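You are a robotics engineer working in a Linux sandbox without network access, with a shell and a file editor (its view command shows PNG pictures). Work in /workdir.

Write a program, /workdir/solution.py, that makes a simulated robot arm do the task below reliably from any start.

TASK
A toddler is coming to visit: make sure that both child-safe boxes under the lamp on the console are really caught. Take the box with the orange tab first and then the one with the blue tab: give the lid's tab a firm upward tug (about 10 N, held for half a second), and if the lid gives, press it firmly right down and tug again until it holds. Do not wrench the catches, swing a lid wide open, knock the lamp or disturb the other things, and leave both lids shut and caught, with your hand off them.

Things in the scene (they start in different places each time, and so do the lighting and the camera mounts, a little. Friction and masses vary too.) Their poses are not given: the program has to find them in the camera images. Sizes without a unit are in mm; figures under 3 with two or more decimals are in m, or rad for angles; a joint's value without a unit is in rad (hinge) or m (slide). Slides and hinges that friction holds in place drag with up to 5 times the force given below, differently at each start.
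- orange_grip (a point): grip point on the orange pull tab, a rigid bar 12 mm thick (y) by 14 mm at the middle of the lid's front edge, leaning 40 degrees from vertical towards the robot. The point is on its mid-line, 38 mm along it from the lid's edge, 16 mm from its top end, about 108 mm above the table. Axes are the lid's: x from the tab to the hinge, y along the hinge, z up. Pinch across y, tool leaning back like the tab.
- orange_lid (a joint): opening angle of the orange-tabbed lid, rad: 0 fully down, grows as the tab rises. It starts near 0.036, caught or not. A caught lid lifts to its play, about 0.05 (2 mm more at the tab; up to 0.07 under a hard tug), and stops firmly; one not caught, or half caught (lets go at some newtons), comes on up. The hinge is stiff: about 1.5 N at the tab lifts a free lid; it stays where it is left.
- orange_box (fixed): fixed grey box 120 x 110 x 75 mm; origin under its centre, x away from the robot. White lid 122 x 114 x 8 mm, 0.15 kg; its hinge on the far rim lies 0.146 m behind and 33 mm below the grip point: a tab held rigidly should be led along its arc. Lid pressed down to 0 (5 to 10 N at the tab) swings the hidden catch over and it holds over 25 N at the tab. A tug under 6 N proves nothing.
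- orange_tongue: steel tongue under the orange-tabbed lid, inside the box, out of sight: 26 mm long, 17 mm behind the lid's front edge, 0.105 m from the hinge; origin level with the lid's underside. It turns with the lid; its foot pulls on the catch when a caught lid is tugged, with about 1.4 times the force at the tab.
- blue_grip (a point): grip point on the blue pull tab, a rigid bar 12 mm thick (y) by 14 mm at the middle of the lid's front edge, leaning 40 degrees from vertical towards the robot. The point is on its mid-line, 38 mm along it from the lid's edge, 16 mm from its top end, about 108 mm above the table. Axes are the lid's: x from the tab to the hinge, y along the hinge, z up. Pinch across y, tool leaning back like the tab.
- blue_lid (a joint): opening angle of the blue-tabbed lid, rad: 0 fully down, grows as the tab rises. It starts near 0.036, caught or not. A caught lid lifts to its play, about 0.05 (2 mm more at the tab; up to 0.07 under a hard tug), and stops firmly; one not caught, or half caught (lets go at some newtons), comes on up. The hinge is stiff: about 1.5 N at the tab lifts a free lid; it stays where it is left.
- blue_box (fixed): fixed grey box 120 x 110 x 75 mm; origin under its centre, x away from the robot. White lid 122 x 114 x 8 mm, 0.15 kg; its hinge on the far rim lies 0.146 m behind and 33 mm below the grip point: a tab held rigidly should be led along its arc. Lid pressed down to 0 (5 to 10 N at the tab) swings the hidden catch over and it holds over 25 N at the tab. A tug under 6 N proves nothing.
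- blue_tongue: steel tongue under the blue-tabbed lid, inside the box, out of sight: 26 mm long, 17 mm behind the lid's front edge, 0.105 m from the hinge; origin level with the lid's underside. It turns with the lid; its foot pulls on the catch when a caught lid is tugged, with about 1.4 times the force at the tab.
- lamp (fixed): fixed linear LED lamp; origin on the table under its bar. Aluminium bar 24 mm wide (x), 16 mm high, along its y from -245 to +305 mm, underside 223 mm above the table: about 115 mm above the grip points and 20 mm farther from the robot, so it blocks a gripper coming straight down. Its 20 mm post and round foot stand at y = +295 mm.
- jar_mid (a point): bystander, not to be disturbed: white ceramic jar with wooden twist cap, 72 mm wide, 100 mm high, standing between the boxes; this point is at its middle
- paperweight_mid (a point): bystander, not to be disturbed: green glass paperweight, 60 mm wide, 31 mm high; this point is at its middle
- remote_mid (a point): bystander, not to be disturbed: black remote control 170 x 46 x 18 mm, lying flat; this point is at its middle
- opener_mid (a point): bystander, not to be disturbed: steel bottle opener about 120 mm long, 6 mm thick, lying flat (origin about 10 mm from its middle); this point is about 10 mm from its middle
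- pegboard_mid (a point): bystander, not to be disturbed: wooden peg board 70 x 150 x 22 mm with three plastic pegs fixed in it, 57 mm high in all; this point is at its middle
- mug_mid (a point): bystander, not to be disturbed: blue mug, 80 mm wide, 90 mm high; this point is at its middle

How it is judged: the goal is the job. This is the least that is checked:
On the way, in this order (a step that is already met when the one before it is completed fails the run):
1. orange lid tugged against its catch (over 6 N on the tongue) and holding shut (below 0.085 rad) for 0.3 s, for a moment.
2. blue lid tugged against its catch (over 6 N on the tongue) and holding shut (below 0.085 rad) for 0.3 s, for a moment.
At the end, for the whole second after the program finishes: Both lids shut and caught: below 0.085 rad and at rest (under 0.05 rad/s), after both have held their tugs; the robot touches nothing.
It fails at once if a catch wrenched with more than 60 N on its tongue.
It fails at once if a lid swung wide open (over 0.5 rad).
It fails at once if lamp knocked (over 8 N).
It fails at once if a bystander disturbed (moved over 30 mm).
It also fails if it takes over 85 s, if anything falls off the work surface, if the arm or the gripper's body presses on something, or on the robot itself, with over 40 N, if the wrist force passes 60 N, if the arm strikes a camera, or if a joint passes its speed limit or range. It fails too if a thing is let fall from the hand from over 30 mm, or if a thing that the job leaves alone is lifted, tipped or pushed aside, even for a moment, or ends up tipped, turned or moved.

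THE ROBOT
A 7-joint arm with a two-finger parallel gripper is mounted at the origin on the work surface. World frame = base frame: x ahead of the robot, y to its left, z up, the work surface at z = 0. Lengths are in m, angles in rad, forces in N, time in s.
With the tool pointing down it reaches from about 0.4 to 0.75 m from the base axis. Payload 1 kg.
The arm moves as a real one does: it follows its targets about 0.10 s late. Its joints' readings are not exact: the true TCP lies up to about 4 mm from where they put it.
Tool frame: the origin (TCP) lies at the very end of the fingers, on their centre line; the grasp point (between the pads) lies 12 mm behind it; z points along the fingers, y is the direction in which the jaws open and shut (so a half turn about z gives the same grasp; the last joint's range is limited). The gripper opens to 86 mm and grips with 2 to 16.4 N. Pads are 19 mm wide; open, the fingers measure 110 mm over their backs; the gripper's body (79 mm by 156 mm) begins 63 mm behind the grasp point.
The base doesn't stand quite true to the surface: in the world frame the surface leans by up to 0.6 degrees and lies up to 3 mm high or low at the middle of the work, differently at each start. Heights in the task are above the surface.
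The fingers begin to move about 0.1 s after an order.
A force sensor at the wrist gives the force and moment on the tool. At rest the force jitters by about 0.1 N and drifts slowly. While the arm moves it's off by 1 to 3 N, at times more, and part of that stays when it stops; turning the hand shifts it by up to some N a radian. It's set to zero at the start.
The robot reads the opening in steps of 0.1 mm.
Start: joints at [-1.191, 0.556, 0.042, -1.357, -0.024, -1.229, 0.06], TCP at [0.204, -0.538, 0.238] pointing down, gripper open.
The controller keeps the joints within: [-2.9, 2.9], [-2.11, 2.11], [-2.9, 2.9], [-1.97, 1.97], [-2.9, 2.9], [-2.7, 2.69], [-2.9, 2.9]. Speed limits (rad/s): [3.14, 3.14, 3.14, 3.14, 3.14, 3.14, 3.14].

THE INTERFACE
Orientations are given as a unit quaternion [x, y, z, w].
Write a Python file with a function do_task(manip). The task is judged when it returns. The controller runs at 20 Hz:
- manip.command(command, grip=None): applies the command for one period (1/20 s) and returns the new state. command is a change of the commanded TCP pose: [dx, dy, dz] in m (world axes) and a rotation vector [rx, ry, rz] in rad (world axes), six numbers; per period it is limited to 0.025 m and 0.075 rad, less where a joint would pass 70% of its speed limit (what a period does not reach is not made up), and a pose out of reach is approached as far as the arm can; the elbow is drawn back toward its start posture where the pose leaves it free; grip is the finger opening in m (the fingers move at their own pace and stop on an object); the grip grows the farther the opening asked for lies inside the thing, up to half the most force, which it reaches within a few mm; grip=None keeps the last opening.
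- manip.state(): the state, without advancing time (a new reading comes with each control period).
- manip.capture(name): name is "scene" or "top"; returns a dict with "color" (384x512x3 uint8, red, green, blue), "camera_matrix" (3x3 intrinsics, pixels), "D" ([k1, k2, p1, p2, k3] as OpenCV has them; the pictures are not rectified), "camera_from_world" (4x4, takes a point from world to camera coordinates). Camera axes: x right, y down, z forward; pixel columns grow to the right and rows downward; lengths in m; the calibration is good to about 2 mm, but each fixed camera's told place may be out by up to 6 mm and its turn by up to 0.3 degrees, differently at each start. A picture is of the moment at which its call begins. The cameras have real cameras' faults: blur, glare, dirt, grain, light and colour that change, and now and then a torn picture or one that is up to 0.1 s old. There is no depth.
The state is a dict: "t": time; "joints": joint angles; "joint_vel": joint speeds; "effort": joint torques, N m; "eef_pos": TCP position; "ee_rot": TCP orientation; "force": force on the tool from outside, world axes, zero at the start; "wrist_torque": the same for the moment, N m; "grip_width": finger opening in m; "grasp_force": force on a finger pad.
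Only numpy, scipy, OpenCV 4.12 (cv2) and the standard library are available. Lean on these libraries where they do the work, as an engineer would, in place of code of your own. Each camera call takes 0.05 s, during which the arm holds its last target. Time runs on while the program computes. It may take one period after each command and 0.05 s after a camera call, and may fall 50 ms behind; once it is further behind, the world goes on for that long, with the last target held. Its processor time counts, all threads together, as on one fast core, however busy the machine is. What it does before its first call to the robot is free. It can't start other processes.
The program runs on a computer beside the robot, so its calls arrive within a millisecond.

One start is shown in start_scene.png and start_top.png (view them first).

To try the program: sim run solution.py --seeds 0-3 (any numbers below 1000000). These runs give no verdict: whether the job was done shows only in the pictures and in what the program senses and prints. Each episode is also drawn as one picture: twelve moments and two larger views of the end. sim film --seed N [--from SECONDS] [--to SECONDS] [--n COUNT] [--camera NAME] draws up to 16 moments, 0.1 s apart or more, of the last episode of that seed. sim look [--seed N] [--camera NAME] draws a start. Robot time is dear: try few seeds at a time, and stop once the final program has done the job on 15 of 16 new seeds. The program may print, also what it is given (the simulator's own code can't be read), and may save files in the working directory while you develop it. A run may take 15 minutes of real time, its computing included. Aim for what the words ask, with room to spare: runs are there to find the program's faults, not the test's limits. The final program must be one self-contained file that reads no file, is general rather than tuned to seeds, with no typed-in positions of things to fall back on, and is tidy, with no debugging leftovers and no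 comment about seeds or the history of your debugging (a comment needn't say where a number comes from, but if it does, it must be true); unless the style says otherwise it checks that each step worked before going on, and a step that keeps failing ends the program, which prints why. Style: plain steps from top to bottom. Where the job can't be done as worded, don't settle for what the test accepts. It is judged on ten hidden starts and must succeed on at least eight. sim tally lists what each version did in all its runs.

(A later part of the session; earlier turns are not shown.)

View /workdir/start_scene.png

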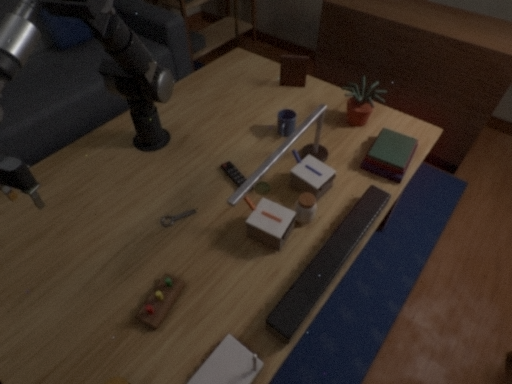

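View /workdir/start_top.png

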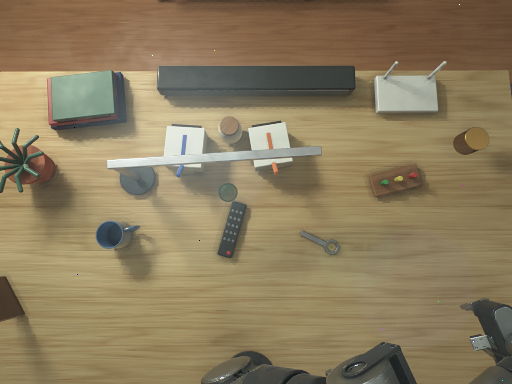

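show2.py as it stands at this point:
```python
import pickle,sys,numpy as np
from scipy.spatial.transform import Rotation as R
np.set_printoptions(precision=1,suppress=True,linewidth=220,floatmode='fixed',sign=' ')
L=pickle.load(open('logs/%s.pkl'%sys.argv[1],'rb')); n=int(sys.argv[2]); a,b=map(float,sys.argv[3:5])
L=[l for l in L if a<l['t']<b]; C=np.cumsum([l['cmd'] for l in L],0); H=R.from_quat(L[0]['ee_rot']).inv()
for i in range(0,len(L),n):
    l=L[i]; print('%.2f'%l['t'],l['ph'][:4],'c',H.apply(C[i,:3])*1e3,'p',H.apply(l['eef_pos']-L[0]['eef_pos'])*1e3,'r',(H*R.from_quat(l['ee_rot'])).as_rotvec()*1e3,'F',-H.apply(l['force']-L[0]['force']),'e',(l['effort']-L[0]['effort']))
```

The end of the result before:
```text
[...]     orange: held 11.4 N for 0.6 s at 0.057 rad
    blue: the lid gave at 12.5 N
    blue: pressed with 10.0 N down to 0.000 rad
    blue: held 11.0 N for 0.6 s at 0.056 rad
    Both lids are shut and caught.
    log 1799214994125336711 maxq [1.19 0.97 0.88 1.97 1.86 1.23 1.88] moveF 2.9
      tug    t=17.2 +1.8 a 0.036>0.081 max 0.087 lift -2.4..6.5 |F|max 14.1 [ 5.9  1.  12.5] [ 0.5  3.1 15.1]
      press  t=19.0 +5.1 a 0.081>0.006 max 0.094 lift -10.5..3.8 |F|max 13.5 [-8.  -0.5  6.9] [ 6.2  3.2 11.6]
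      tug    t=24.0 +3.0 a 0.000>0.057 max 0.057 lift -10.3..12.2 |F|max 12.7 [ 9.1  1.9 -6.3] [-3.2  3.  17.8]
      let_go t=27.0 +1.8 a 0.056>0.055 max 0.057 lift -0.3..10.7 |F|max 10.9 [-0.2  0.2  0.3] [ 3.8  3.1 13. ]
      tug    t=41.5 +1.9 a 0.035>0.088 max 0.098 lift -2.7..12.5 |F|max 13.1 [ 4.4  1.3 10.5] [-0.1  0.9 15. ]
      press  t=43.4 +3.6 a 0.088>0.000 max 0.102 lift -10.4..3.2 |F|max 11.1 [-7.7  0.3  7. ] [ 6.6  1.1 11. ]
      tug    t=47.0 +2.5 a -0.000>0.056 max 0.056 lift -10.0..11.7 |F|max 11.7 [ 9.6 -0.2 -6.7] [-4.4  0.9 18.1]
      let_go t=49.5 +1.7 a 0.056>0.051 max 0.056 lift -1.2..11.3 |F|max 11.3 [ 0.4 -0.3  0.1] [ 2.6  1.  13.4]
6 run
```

```bash
cd /workdir; echo s12; python3 show2.py 1799214962714309434 2 10 13.8 | cut -c1-170; echo s13; python3 show2.py 1799215000622737548 2 10.4 14.4| cut -c1-170; python3 show2.py 1799215000622737548 1 26 27| cut -c1-170; echo s11;  python3 show2.py 1799214967455029694 3 12.5 16.5| cut -c1-170
python3 - <<'E'
import pickle,numpy as np
for k,ts in ((1799215000622737548,(11,13,16,20,26,31)),(1799214962714309434,(10,12,13)),(1799214967455029694,(13,14,15,16,17))):
    L=pickle.load(open('logs/%d.pkl'%k,'rb'))
    for t in ts: print(t,min(L,key=lambda l:abs(l['t']-t))['joints'].round(3))
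E
```

```text
s12
10.05 move c [ 0.0  0.0  0.0] p [ 0.0  0.0  0.0] r [ 0.0  0.0  0.0] F [-0.0 -0.0 -0.0] e [ 0.0  0.0  0.0  0.0  0.0  0.0  0.0]
10.15 move c [ 0.0  0.0  0.0] p [ 0.0 -0.1 -0.0] r [ 0.3  0.0 -0.6] F [ 0.5 -0.0  0.0] e [-0.1  0.4 -0.5 -0.3 -0.0  0.0  0.0]
10.25 pinc c [ 0.0  0.0  0.0] p [ 0.0 -0.1  0.0] r [ 0.3  0.0 -0.9] F [ 0.1 -0.1 -0.1] e [-0.0  0.9 -0.9 -0.6 -0.0  0.0  0.0]
10.35 pinc c [ 0.0  0.0  0.0] p [ 0.0 -0.1  0.0] r [ 0.3  0.1 -1.1] F [ 0.4  0.1 -0.2] e [-0.0  1.3 -1.4 -0.9 -0.0  0.0  0.0]
10.45 pinc c [ 0.0  0.0  0.0] p [-0.2 -0.0  0.2] r [ 0.0 -0.4 -1.4] F [ 0.3 -0.1 -0.1] e [ 0.0 -0.9 -1.9 -1.2 -0.0  0.0  0.0]
10.55 pinc c [ 0.0  0.0  0.0] p [-0.4 -0.0  0.3] r [-0.1 -0.8 -1.7] F [-0.1 -0.0 -0.2] e [ 0.1 -1.0 -2.4 -1.5 -0.0 -0.0 -0.0]
10.65 pinc c [ 0.0  0.0  0.0] p [-0.5  0.0  0.3] r [-0.2 -0.9 -1.7] F [ 0.4 -0.1 -0.1] e [ 0.1 -0.8 -2.8 -1.8 -0.0  0.0  0.0]
10.75 pinc c [ 0.0  0.0  0.0] p [-0.4 -0.0  0.3] r [-0.1 -0.7 -1.8] F [ 0.0 -0.2 -0.2] e [ 0.0 -0.8 -3.3 -2.1 -0.0 -0.0 -0.0]
10.85 pinc c [ 0.0  0.0  0.0] p [-0.5  0.0  0.3] r [-0.2 -0.8 -1.8] F [ 0.1 -0.4 -0.2] e [ 0.0 -0.8 -3.8 -2.4 -0.0  0.0  0.0]
10.95 pinc c [ 0.0  0.0  0.0] p [-0.4 -0.0  0.3] r [-0.1 -0.8 -1.8] F [ 0.0 -0.0  0.2] e [ 0.0 -0.8 -4.3 -2.7 -0.0  0.0  0.0]
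11.05 pinc c [ 0.0  0.0  0.0] p [-0.4  0.0  0.3] r [-0.2 -0.8 -1.8] F [ 0.2 -0.2 -0.1] e [ 0.1 -0.8 -4.7 -3.0 -0.0  0.0  0.0]
11.15 pinc c [ 0.0  0.0  0.0] p [-0.5 -0.0  0.3] r [-0.1 -0.8 -1.9] F [ 0.6 -0.1 -0.2] e [ 0.1 -0.8 -5.2 -3.3 -0.0  0.0 -0.0]
11.25 pinc c [ 0.0  0.0  0.0] p [-0.4  0.0  0.3] r [-0.2 -0.8 -1.8] F [ 0.4 -0.5  0.1] e [ 0.0 -0.8 -5.7 -3.6 -0.0  0.1 -0.0]
11.35 pinc c [ 0.0  0.0  0.0] p [-0.4 -0.0  0.3] r [-0.1 -0.8 -1.9] F [ 0.2 -0.2 -0.1] e [ 0.0 -0.8 -6.2 -3.9 -0.0  0.0  0.0]
11.45 pinc c [ 0.0  0.0  0.0] p [-0.4  0.0  0.3] r [-0.1 -0.8 -1.8] F [ 0.3 -0.3 -0.1] e [ 0.0 -0.8 -6.7 -4.2 -0.0  0.0  0.0]
11.55 pinc c [ 0.0  0.0  0.0] p [-0.5  1.3  0.3] r [-2.3 -0.9 -2.8] F [ 0.3 -0.7  0.5] e [ 0.7 -0.8 -5.8 -4.4 -0.0  0.0  0.1]
11.65 pinc c [ 0.0  0.0  0.0] p [-0.4  1.3  0.3] r [-2.8 -0.8 -3.3] F [ 0.2 -1.2 -1.9] e [ 0.4 -0.8 -6.3 -4.5 -0.0  0.0  0.1]
11.75 pinc c [ 0.0  0.0  0.0] p [-0.4  1.3  0.3] r [-2.8 -0.8 -3.4] F [ 0.3 -1.2 -1.4] e [ 0.4 -0.8 -6.3 -4.5 -0.0  0.0  0.1]
11.85 pinc c [ 0.0  0.0  0.0] p [-0.4  1.3  0.3] r [-2.4 -0.8 -3.2] F [ 0.4 -0.6 -1.4] e [ 0.4 -0.8 -6.3 -4.5 -0.0  0.0  0.1]
11.95 tug c [ 2.6  1.2 -0.3] p [-0.3  1.3  0.2] r [-2.0 -0.3 -3.4] F [ 1.4 -0.4 -1.6] e [-0.4 -0.5 -6.8 -4.1  0.2 -0.1  0.1]
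12.05 tug c [ 3.2  1.4 -0.7] p [ 0.3  1.3 -0.2] r [-0.6  1.6 -3.3] F [ 2.5  0.0 -0.6] e [-0.3 -2.5 -7.0 -3.4  0.3  0.1  0.1]
12.15 tug c [ 3.2  1.2 -1.1] p [ 0.3  1.3 -0.2] r [-0.5  1.8 -3.3] F [ 2.3  0.2 -0.6] e [-0.6 -8.6 -7.1 -2.7 -0.5  0.4  0.3]
12.25 tug c [ 3.4  0.9 -1.3] p [ 0.3  1.3 -0.2] r [-0.3  1.8 -2.5] F [ 2.9  0.3 -0.5] e [ -0.6 -12.8  -6.9  -2.1  -1.7   0.9   0.5]
12.35 tug c [ 3.9  0.8 -1.5] p [ 0.3  1.3 -0.2] r [-0.2  1.5 -2.2] F [ 2.4  0.7 -0.9] e [ -0.5 -17.3  -7.3  -1.4  -1.7   1.2   0.5]
12.45 tug c [ 4.6  0.7 -1.7] p [ 0.3  1.3 -0.2] r [-0.2  1.5 -2.2] F [ 2.2  0.5 -1.0] e [ -0.0 -21.9  -8.2  -0.7  -1.6   1.4   0.5]
12.55 tug c [ 5.3  0.6 -2.0] p [ 0.6  1.3 -0.4] r [ 0.0  1.9 -2.3] F [ 2.7  1.4 -0.9] e [  0.4 -24.6  -7.9   0.2  -1.0   1.5   0.3]
12.65 tug c [ 6.5  0.4 -2.2] p [ 0.9  1.3 -0.7] r [ 0.4  2.5 -1.7] F [ 3.4  1.0 -6.2] e [  0.8 -25.9  -8.8   1.4  -0.8   1.8   0.3]
12.75 tug c [ 7.1  0.5 -1.7] p [ 1.0  1.3 -0.8] r [ 0.1  2.7 -1.5] F [  4.7   0.8 -10.5] e [  0.4 -27.4 -10.2   2.9  -0.1   1.6   0.1]
12.85 tug c [ 6.4  0.6 -1.5] p [ 1.1  1.3 -0.8] r [-0.1  2.6 -2.2] F [ 6.8  0.6 -9.3] e [ -0.5 -28.5 -10.7   4.0   0.0   1.6   0.1]
12.95 tug c [ 5.4  0.6 -1.5] p [ 1.2  1.3 -0.9] r [-0.4  2.7 -2.4] F [  8.1   0.6 -11.6] e [ -0.9 -29.5 -10.2   4.7  -1.1   1.6   0.4]
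13.05 tug c [ 4.6  0.7 -1.1] p [ 1.2  1.3 -0.9] r [-0.3  2.3 -2.0] F [  8.7   1.1 -13.7] e [ -0.5 -30.4  -9.6   5.1  -1.2   1.6   0.5]
13.15 tug c [ 4.0  0.4 -1.0] p [ 1.3  1.3 -0.9] r [ 0.2  1.6 -2.1] F [ 10.0   1.5 -13.5] e [ -0.8 -31.1  -8.8   5.5  -1.2   1.8   0.5]
13.25 tug c [ 3.4  0.3 -0.9] p [ 1.3  1.3 -1.0] r [ 0.5  1.1 -2.1] F [ 10.4   1.6 -15.0] e [ -1.0 -31.6  -7.7   5.8  -1.2   1.9   0.5]
13.35 tug c [ 3.0  0.1 -0.8] p [ 1.4  1.3 -1.0] r [ 0.7  0.7 -2.2] F [ 11.3   2.2 -15.0] e [ -1.2 -32.0  -6.5   6.0  -1.1   2.0   0.5]
13.45 pres c [ 0.0  0.1 -0.2] p [ 1.5  1.4 -1.2] r [ 1.1  0.2 -1.9] F [ 11.0   2.8 -15.4] e [ -1.7 -31.5  -3.4   5.7  -1.2   2.2   0.5]
13.55 pres c [-2.9  0.1  0.4] p [ 1.4  1.4 -1.1] r [ 1.4 -1.4 -1.2] F [  8.8   2.7 -10.4] e [ -1.9 -29.3  -2.9   4.6  -1.4   2.3   0.5]
13.65 pres c [-5.6 -0.1  0.7] p [ 1.2  1.4 -1.0] r [ 1.6 -3.4 -0.5] F [ 6.0  2.5 -6.1] e [ -1.8 -26.5  -1.6   2.5  -1.7   2.3   0.5]
13.75 pres c [-4.9  0.1  0.2] p [ 1.1  1.4 -0.9] r [ 1.7 -4.7 -0.5] F [ 3.8  2.7 -3.8] e [ -1.5 -24.5  -0.8   0.1  -1.7   2.2   0.5]
s13
10.43 move c [ 0.0  0.0  0.0] p [ 0.0  0.0  0.0] r [ 0.0  0.0  0.0] F [-0.0 -0.0 -0.0] e [ 0.0  0.0  0.0  0.0  0.0  0.0  0.0]
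10.53 pinc c [ 0.0  0.0  0.0] p [ 0.2  0.2  0.0] r [-0.2  0.3  0.4] F [-0.1 -0.0  0.7] e [ 0.1 -0.5  0.1 -0.0 -0.0 -0.1  0.0]
10.62 pinc c [ 0.0  0.0  0.0] p [ 0.2  0.3  0.0] r [-0.1  0.4  0.9] F [-0.4  0.3  0.3] e [ 0.6 -0.9  0.1 -0.0  0.0 -0.1  0.0]
10.72 pinc c [ 0.0  0.0  0.0] p [ 0.3  0.4  0.0] r [-0.0  0.4  1.3] F [-0.1  0.4  0.3] e [ 1.4 -1.1 -0.1 -0.1 -0.0 -0.1  0.0]
10.82 pinc c [ 0.0  0.0  0.0] p [ 0.4  0.6  0.0] r [-0.1  0.6  1.7] F [-0.2  0.5  0.1] e [ 2.5 -1.1 -0.5 -0.1 -0.0 -0.1  0.0]
10.93 pinc c [ 0.0  0.0  0.0] p [ 0.5  0.7  0.0] r [ 0.1  0.6  2.1] F [-0.1  0.4  0.3] e [ 3.9 -1.1 -1.0 -0.0  0.0 -0.1  0.0]
11.03 pinc c [ 0.0  0.0  0.0] p [ 0.6  0.8  0.0] r [-0.0  0.7  2.5] F [ 0.1  0.6  0.2] e [ 5.6 -0.9 -1.6 -0.1 -0.0 -0.1 -0.0]
11.12 pinc c [ 0.0  0.0  0.0] p [ 0.6  0.9  0.0] r [ 0.1  0.7  2.9] F [-0.0  0.4  0.0] e [ 7.5 -0.5 -2.4 -0.1 -0.0 -0.0  0.0]
11.22 pinc c [ 0.0  0.0  0.0] p [ 0.7  1.1  0.0] r [-0.1  0.9  3.2] F [-0.3  0.3  0.3] e [ 8.1 -0.0 -3.3 -0.1 -0.0 -0.1  0.0]
11.32 pinc c [ 0.0  0.0  0.0] p [ 0.7  0.1 -0.0] r [ 1.2  0.9  2.4] F [-0.2  0.6  0.2] e [ 7.7  0.6 -4.3 -0.1 -0.0 -0.1  0.0]
11.43 pinc c [ 0.0  0.0  0.0] p [ 0.6 -0.8 -0.1] r [ 2.3  0.9  1.6] F [-0.5  0.2  0.3] e [ 7.7  1.3 -5.5 -0.1 -0.0  0.0  0.0]
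11.53 pinc c [ 0.0  0.0  0.0] p [ 0.6 -1.4 -0.2] r [ 3.1  0.9  1.1] F [ 0.3  0.8  0.5] e [ 7.7  2.2 -6.9 -0.1  0.0  0.1  0.0]
11.62 pinc c [ 0.0  0.0  0.0] p [ 0.7 -1.9 -0.2] r [ 3.5  1.2  0.7] F [ 0.3  0.3  0.2] e [ 7.7  3.2 -8.3 -0.1  0.0 -0.0  0.0]
11.72 pinc c [ 0.0  0.0  0.0] p [ 0.8 -1.6 -0.4] r [ 3.1  1.3  0.7] F [ 0.3  0.4  0.2] e [ 7.5  4.3 -7.8 -0.0 -0.0 -0.0  0.0]
11.82 pinc c [ 0.0  0.0  0.0] p [ 1.0 -0.7 -0.5] r [ 1.8  1.7  1.1] F [-0.1  0.1 -0.1] e [ 7.9  5.6 -7.6 -0.1 -0.0  0.1 -0.0]
11.93 pinc c [ 0.0  0.0  0.0] p [ 1.0 -0.7 -0.5] r [ 1.7  1.7 -0.0] F [ 0.0 -0.0 -1.1] e [ 7.6  6.9 -7.9 -0.0  0.0 -0.0  0.1]
12.03 pinc c [ 0.0  0.0  0.0] p [ 1.0 -0.7 -0.5] r [ 1.8  1.7  0.2] F [-0.1  0.3 -1.5] e [ 7.7  8.2 -8.0 -0.1  0.0  0.1  0.1]
12.12 pinc c [ 0.0  0.0  0.0] p [ 1.0 -0.7 -0.5] r [ 1.7  1.7  0.3] F [-0.3  0.5  0.7] e [ 7.4  7.1 -8.0 -0.2  0.0  0.0  0.0]
12.22 tug c [ 1.3 -0.6 -0.5] p [ 1.0 -0.7 -0.5] r [ 1.6  1.7  0.4] F [-0.5  0.8  1.6] e [ 7.6  7.2 -8.1 -0.0  0.0  0.1  0.1]
12.32 tug c [ 2.9 -1.3 -1.0] p [ 1.0 -0.7 -0.5] r [ 0.5  2.4  0.5] F [-0.1  0.1 -0.8] e [ 7.7  3.7 -8.0  1.2  0.0  0.1  0.1]
12.43 tug c [ 3.6 -1.2 -0.9] p [ 1.1 -0.7 -0.6] r [-0.3  2.8  0.6] F [ 0.9 -0.1 -3.4] e [ 7.8  3.3 -8.0  2.3  0.0  0.1  0.1]
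12.53 tug c [ 4.1 -1.1 -0.8] p [ 1.2 -0.7 -0.6] r [-0.4  3.2  0.6] F [ 0.7 -0.1 -2.5] e [ 7.9  2.3 -7.6  3.5  0.0  0.2  0.1]
12.62 tug c [ 4.5 -1.1 -1.0] p [ 1.2 -0.7 -0.6] r [-0.5  3.3  0.7] F [ 1.4  0.0 -2.3] e [ 7.9  0.5 -8.0  4.6 -0.0  0.3  0.1]
12.72 tug c [ 5.0 -1.1 -1.2] p [ 1.2 -0.7 -0.7] r [-0.6  3.6  0.5] F [ 2.1 -0.2 -1.6] e [ 7.9 -2.4 -8.0  5.7 -0.0  0.4  0.1]
12.82 tug c [ 5.4 -1.0 -1.5] p [ 1.3 -0.7 -0.7] r [-0.7  3.9  0.4] F [ 2.1 -0.6 -1.5] e [ 8.0 -5.6 -8.2  6.9 -0.1  0.5  0.1]
12.93 tug c [ 6.0 -0.9 -1.9] p [ 1.5 -0.7 -0.8] r [-0.9  4.2  0.0] F [ 2.5 -0.3 -0.9] e [ 7.8 -9.2 -8.0  8.2 -0.1  0.6  0.1]
13.03 tug c [ 6.5 -0.9 -2.3] p [ 1.7 -0.7 -0.9] r [-0.8  4.3 -0.0] F [ 3.5 -0.4  0.2] e [  7.9 -13.8  -8.0   8.5  -0.1   0.7   0.1]
13.12 tug c [ 6.7 -0.8 -2.9] p [ 2.0 -0.7 -1.1] r [-1.0  4.7 -0.3] F [ 3.7 -0.4  0.6] e [  7.9 -18.5  -8.1   9.0  -0.1   0.7   0.1]
13.22 tug c [ 7.0 -0.7 -3.4] p [ 3.2 -0.7 -1.9] r [-1.3  6.6  0.3] F [ 5.1 -0.5 -2.1] e [  7.9 -17.1  -8.4   9.5  -0.2   0.1   0.1]
13.32 tug c [ 7.3 -0.8 -3.2] p [ 3.3 -0.7 -2.0] r [-1.5  5.9  0.9] F [ 6.3 -1.1 -8.5] e [  8.1 -18.0  -8.9  10.3  -0.2  -0.3   0.1]
13.43 tug c [ 6.2 -0.6 -2.1] p [ 3.5 -0.7 -2.2] r [-0.6  4.4  2.0] F [  7.9  -1.4 -12.7] e [  8.6 -12.3  -9.2  11.0  -0.3  -0.0   0.1]
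13.53 tug c [ 5.3 -0.3 -2.0] p [ 4.1 -0.7 -2.7] r [-0.0  4.0  2.5] F [  8.9  -1.1 -11.8] e [ 9.0 -6.6 -9.6 11.8 -0.3  0.2  0.1]
13.62 tug c [ 4.8 -0.5 -2.3] p [ 5.0 -0.7 -3.5] r [-0.1  4.5  2.6] F [  9.5  -1.3 -11.9] e [ 8.7 -1.7 -9.4 12.0 -0.3  0.2  0.1]
13.72 tug c [ 5.1 -0.5 -2.9] p [ 5.7 -0.6 -4.0] r [-0.2  4.0  2.6] F [  9.2  -0.8 -11.1] e [ 8.8 -1.6 -9.4 12.1 -0.3  0.3  0.1]
13.82 tug c [ 2.5 -0.9 -1.6] p [ 5.7 -0.6 -4.0] r [-0.6  2.3  2.3] F [ 8.9 -1.5 -6.9] e [ 8.3 -0.1 -9.0 12.1 -0.3  0.2  0.1]
13.93 tug c [ 0.3 -1.3 -0.6] p [ 5.5 -0.6 -3.8] r [-0.8  0.7  2.3] F [ 8.2 -1.2  5.4] e [ 7.6  3.9 -7.9 11.8 -0.3  0.0  0.0]
14.03 tug c [-0.1 -1.4 -0.3] p [ 5.4 -0.6 -3.7] r [-0.8 -0.3  2.6] F [ 7.4 -1.2 10.3] e [ 7.2  6.3 -7.4 11.5 -0.3 -0.0  0.0]
14.12 tug c [-0.2 -1.4 -0.3] p [ 5.4 -0.6 -3.7] r [-0.5 -0.7  2.7] F [ 7.3 -1.3 11.6] e [ 7.3  6.9 -6.8 11.0 -0.3  0.1  0.0]
14.22 pres c [-1.9 -1.0 -2.7] p [ 5.4 -0.6 -3.7] r [-0.5 -1.1  2.8] F [ 7.4 -1.1  7.4] e [ 8.5  2.8 -8.1  9.1 -0.3 -0.0  0.0]
14.32 pres c [-2.8 -0.6 -3.5] p [ 5.5 -0.6 -3.9] r [-1.8 -1.5  2.3] F [ 6.5 -1.5 -7.6] e [ 8.2  0.1 -8.4  6.7 -0.2 -0.4  0.0]
26.02 pres c [ 0.0 -0.0  0.0] p [ 0.0  0.0  0.0] r [ 0.0  0.0  0.0] F [-0.0 -0.0 -0.0] e [ 0.0  0.0  0.0  0.0  0.0  0.0  0.0]
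26.07 pres c [-0.2 -0.1 -0.1] p [-0.0 -0.0 -0.0] r [ 0.0 -0.0 -0.0] F [ 0.2 -0.2 -0.2] e [ 0.1 -0.1 -0.0 -0.1 -0.0 -0.0 -0.0]
26.12 pres c [-0.3 -0.1 -0.1] p [ 0.0  0.0 -0.0] r [-0.0  0.0 -0.1] F [ 0.5 -0.4 -2.3] e [ 0.4 -0.3 -0.1 -0.2 -0.0 -0.1  0.0]
26.18 pres c [ 0.0 -0.1  0.0] p [ 0.0  0.0 -0.0] r [-0.0  0.0 -0.0] F [ 0.3 -0.3 -1.0] e [ 0.2 -0.2 -0.0 -0.1 -0.0 -0.1  0.0]
26.23 pres c [-0.0 -0.1 -0.0] p [-0.0  0.0  0.0] r [-0.0 -0.0  0.0] F [ 0.1 -0.4  0.2] e [-0.1 -0.1  0.2 -0.1 -0.0 -0.0  0.0]
26.27 pres c [-0.3 -0.0 -0.1] p [-0.0 -0.0 -0.0] r [ 0.0 -0.0 -0.0] F [ 0.2 -0.2 -0.7] e [ 0.4 -0.1 -0.1 -0.1 -0.0 -0.0  0.0]
26.32 pres c [-0.2 -0.1 -0.1] p [ 0.0  0.0 -0.0] r [-0.0  0.0 -0.1] F [ 0.2 -0.2 -2.4] e [ 0.6 -0.1 -0.3 -0.2  0.0 -0.1  0.0]
26.38 pres c [ 0.1 -0.1  0.0] p [ 0.0  0.0 -0.0] r [-0.0  0.0 -0.1] F [ 0.3 -0.0 -0.5] e [-0.2 -0.2  0.1 -0.1 -0.0 -0.1 -0.0]
26.43 pres c [-0.1 -0.2 -0.0] p [-0.0  0.0  0.0] r [ 0.0 -0.0  0.0] F [ 0.4  0.0  0.4] e [-0.4 -0.3  0.4 -0.1 -0.1  0.0 -0.0]
26.48 pres c [-0.4 -0.2 -0.1] p [ 0.0  0.0 -0.0] r [-0.0  0.0 -0.0] F [ 0.1 -0.3 -1.3] e [ 0.3 -0.4  0.2 -0.2 -0.1 -0.1  0.0]
26.52 pres c [-0.1 -0.1 -0.0] p [ 0.0  0.0 -0.0] r [-0.0  0.0 -0.1] F [ 0.2  0.1 -2.4] e [ 0.4 -0.4  0.0 -0.2 -0.0 -0.1  0.0]
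26.57 pres c [ 0.2 -0.2  0.1] p [ 0.0 -0.0 -0.0] r [-0.0  0.0 -0.0] F [ 0.3  0.0 -0.5] e [-0.5 -0.4  0.4 -0.1 -0.1 -0.1  0.0]
26.62 pres c [-0.1 -0.2 -0.0] p [-0.0 -0.0  0.0] r [ 0.0 -0.0 -0.3] F [ 0.1 -0.2  0.2] e [-0.6 -0.5  0.7 -0.1  0.2  0.1  0.0]
26.68 pres c [-0.3 -0.2 -0.1] p [ 0.0  0.0 -0.0] r [ 0.0 -0.0 -0.5] F [ 0.3 -0.4 -1.4] e [ 0.2 -0.4  0.3 -0.2  0.1 -0.0  0.0]
26.73 pres c [-0.1 -0.1 -0.0] p [ 0.0  0.0 -0.0] r [ 0.0  0.0 -0.5] F [ 0.3 -0.2 -2.2] e [ 0.4 -0.2  0.0 -0.2  0.2 -0.1  0.0]
26.77 pres c [ 0.1 -0.1  0.0] p [ 0.0  0.0 -0.0] r [ 0.0 -0.0 -0.5] F [ 0.4 -0.0 -0.2] e [-0.2 -0.2  0.2 -0.1  0.2 -0.0  0.0]
26.82 pres c [-0.2 -0.2 -0.1] p [-0.0 -0.0 -0.0] r [ 0.1 -0.0 -0.5] F [ 0.1  0.0 -0.1] e [-0.2 -0.3  0.4 -0.1  0.1  0.0  0.0]
26.88 pres c [-0.3 -0.2 -0.1] p [ 0.0  0.0 -0.0] r [ 0.0 -0.0 -0.5] F [ 0.3 -0.3 -1.6] e [ 0.3 -0.4  0.1 -0.2  0.2 -0.1  0.0]
26.93 pres c [-0.1 -0.1 -0.0] p [ 0.0  0.0 -0.0] r [ 0.0 -0.0 -0.3] F [ 0.3 -0.3 -1.7] e [ 0.2 -0.3  0.1 -0.2  0.2 -0.1 -0.0]
26.98 pres c [ 0.0 -0.1  0.0] p [ 0.0 -0.0  0.0] r [ 0.1 -0.0 -0.2] F [ 0.2  0.1 -0.3] e [-0.1 -0.2  0.3 -0.1  0.1 -0.1 -0.0]
s11
12.53 pinc c [ 0.0  0.0  0.0] p [ 0.0  0.0  0.0] r [ 0.0  0.0  0.0] F [-0.0 -0.0 -0.0] e [ 0.0  0.0  0.0  0.0  0.0  0.0  0.0]
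12.68 pinc c [ 0.0  0.0  0.0] p [-0.0  0.1  0.0] r [-0.1 -0.1  0.0] F [ 0.1 -0.1 -0.6] e [-0.0  0.1  0.0  0.0 -0.0 -0.0 -0.0]
12.83 pinc c [ 0.0  0.0  0.0] p [-0.1  0.1  0.0] r [-0.1 -0.1  0.0] F [-0.2 -0.1 -0.3] e [-0.0  0.1  0.1  0.0 -0.0 -0.0 -0.0]
12.98 pinc c [ 0.0  0.0  0.0] p [ 0.0 -3.6 -0.1] r [ 5.0  0.8 -2.2] F [-0.0  3.5 -2.8] e [-1.8  0.2 -1.8 -2.1 -0.0 -0.1  0.0]
13.13 pinc c [ 0.0  0.0  0.0] p [ 0.0 -3.8 -0.0] r [ 5.2  1.2 -3.3] F [-0.2  5.5 -2.8] e [-2.4 -0.1 -2.1 -2.3 -0.0 -0.3  0.1]
13.28 pinc c [ 0.0  0.0  0.0] p [ 0.0 -3.8 -0.0] r [ 5.3  1.2 -3.2] F [-0.3  5.8 -3.0] e [-2.5  0.0 -2.3 -2.5  0.0 -0.3  0.1]
13.43 pinc c [ 0.0  0.0  0.0] p [-0.0 -2.0 -0.1] r [ 2.6  1.0 -1.0] F [-0.8  2.9 -3.2] e [-2.2 -0.2 -1.2 -1.5 -0.0 -0.3 -0.0]
13.58 pinc c [ 0.0  0.0  0.0] p [-0.1  3.9  0.1] r [-5.5 -1.0  2.5] F [-0.0 -0.8 -0.2] e [ 0.9 -0.3  0.6  0.4  0.0 -0.0  0.0]
13.73 pinc c [ 0.0  0.0  0.0] p [-0.3  1.7  0.2] r [-2.4 -1.1  1.4] F [ 0.1 -0.1 -0.5] e [ 0.7 -0.0 -0.0 -0.1 -0.0  0.0 -0.0]
13.88 pinc c [ 0.0  0.0  0.0] p [ 0.2  0.5  0.0] r [-0.6  0.0  0.6] F [ 0.0  0.5 -1.0] e [ 1.0  0.4  0.0 -0.1  0.0 -0.1  0.0]
14.03 move c [-0.1 -0.5  0.1] p [-0.0  0.7  0.1] r [-1.0 -0.2  0.6] F [ 0.3  0.3 -0.1] e [ 2.1  0.9  0.2  0.1  0.0 -0.1 -0.0]
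14.18 move c [-1.1 -4.3  0.5] p [ 0.3  0.4 -0.2] r [-1.3  0.2  4.0] F [-0.2 -1.0 -0.5] e [ 9.6 24.1 -5.4  4.6  0.0 -1.4 -0.0]
14.33 move c [-1.2 -4.7  0.5] p [-4.2 -5.4 -0.1] r [ 2.1 -5.3 -2.0] F [ 1.1  0.2 -0.7] e [  5.8  19.9 -10.1   5.9  -0.0  -1.4   0.0]
14.48 pinc c [-1.2 -4.7  0.5] p [-1.7 -3.7  0.1] r [-1.9 -1.5 -2.3] F [-0.1 -0.5 -0.2] e [ 8.0 21.8 -7.7  5.9  0.1 -1.0 -0.0]
14.63 pinc c [-1.2 -4.7  0.5] p [-1.8 -4.1  0.3] r [-2.6 -2.1 -4.0] F [-0.1 -0.0 -0.2] e [ 7.4 21.4 -7.0  5.5  0.0 -0.1 -0.0]
14.78 pinc c [-1.2 -4.7  0.5] p [-0.5 -4.3  0.3] r [-2.7  0.6 -4.4] F [-0.1  0.3 -0.5] e [ 7.6 21.1 -5.1  4.4  0.0 -0.1 -0.0]
14.93 pinc c [-1.2 -4.7  0.5] p [ 0.7 -4.2  0.3] r [-3.0  2.9 -4.6] F [-0.3  0.4 -0.1] e [ 7.3 19.6 -2.2  2.7 -0.0 -0.1 -0.0]
15.08 pinc c [-1.2 -4.7  0.5] p [ 1.7 -4.4  0.3] r [-3.0  4.9 -5.0] F [-0.0 -0.2  0.0] e [ 6.7 17.4  0.4  0.4  0.0 -0.1 -0.0]
15.23 pinc c [-1.2 -4.7  0.5] p [ 0.1 -5.7  0.6] r [-1.5  2.6 -6.3] F [ 0.4  0.2 -0.2] e [ 6.0 14.5 -0.1 -0.1  0.0 -0.0 -0.0]
15.38 pinc c [-1.2 -4.7  0.5] p [-1.2 -4.9  0.9] r [-2.9  0.8 -6.6] F [ 0.4  0.1 -0.3] e [ 5.1 10.9  0.2  0.1  0.0 -0.1  0.0]
15.53 pinc c [-1.2 -4.7  0.5] p [-2.0 -5.0  1.1] r [-3.0 -0.4 -7.3] F [ 0.0  0.1 -0.3] e [ 3.9  6.7  0.1 -0.0  0.0 -0.1 -0.0]
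15.68 pinc c [-1.2 -4.7  0.5] p [-2.5 -5.1  1.2] r [-3.2 -0.9 -7.9] F [-0.2  0.4 -0.6] e [ 2.7  1.8  0.0 -0.1  0.0 -0.1 -0.0]
15.83 pinc c [-1.2 -4.7  0.5] p [-2.7 -4.0  1.3] r [-4.7 -1.6 -9.0] F [-0.3 -1.5 -0.1] e [ 1.3 -0.6  0.9  0.6  0.1 -0.1  0.0]
15.98 pinc c [-1.2 -4.7  0.5] p [-2.7 -4.0  1.3] r [-4.4 -1.9 -8.3] F [-0.2 -1.2 -5.6] e [ 1.7 -1.9  0.2  0.6  0.1  0.0  0.1]
16.13 pinc c [-1.2 -4.7  0.5] p [-2.4 -4.0  1.1] r [-4.0 -2.0 -6.9] F [ 0.1 -1.6 -6.4] e [ 1.8 -2.3  0.1  0.7  0.1  0.1  0.1]
16.28 tug c [ 0.9 -2.6  1.0] p [-2.2 -3.9  1.0] r [-3.1  1.3 -6.4] F [ 1.7 -0.9 -5.4] e [ 0.6 -0.9 -0.9  1.0  0.1  0.6  0.1]
16.43 tug c [ 0.4 -3.0  0.7] p [-2.1 -3.9  0.9] r [-2.3  4.2 -6.7] F [ 2.7  0.2 -3.2] e [-0.3 -2.9 -1.5  1.0  0.0  0.8  0.1]
11 [ 0.053  0.689 -0.133 -1.802  1.042  0.057 -0.85 ]
13 [ 0.069  0.69  -0.142 -1.806  0.974  0.063 -0.774]
16 [ 0.086  0.699 -0.152 -1.813  0.862  0.069 -0.649]
20 [ 0.085  0.698 -0.151 -1.814  0.86   0.071 -0.648]
26 [ 0.085  0.698 -0.151 -1.814  0.859  0.071 -0.646]
31 [ 0.085  0.699 -0.151 -1.814  0.858  0.071 -0.645]
10 [ 0.402  0.866 -0.76  -1.827  1.938 -0.402 -1.542]
12 [ 0.402  0.868 -0.763 -1.828  1.943 -0.405 -1.55 ]
13 [ 0.401  0.865 -0.763 -1.828  1.941 -0.405 -1.549]
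13 [ 0.88   0.941 -0.697 -1.74   0.745 -0.083  0.103]
14 [ 0.874  0.934 -0.682 -1.755  0.646 -0.066  0.197]
15 [ 0.886  0.942 -0.684 -1.753  0.569 -0.063  0.282]
16 [ 0.884  0.941 -0.672 -1.764  0.508 -0.054  0.34 ]
17 [ 0.883  0.933 -0.668 -1.773  0.465 -0.04   0.382]
```

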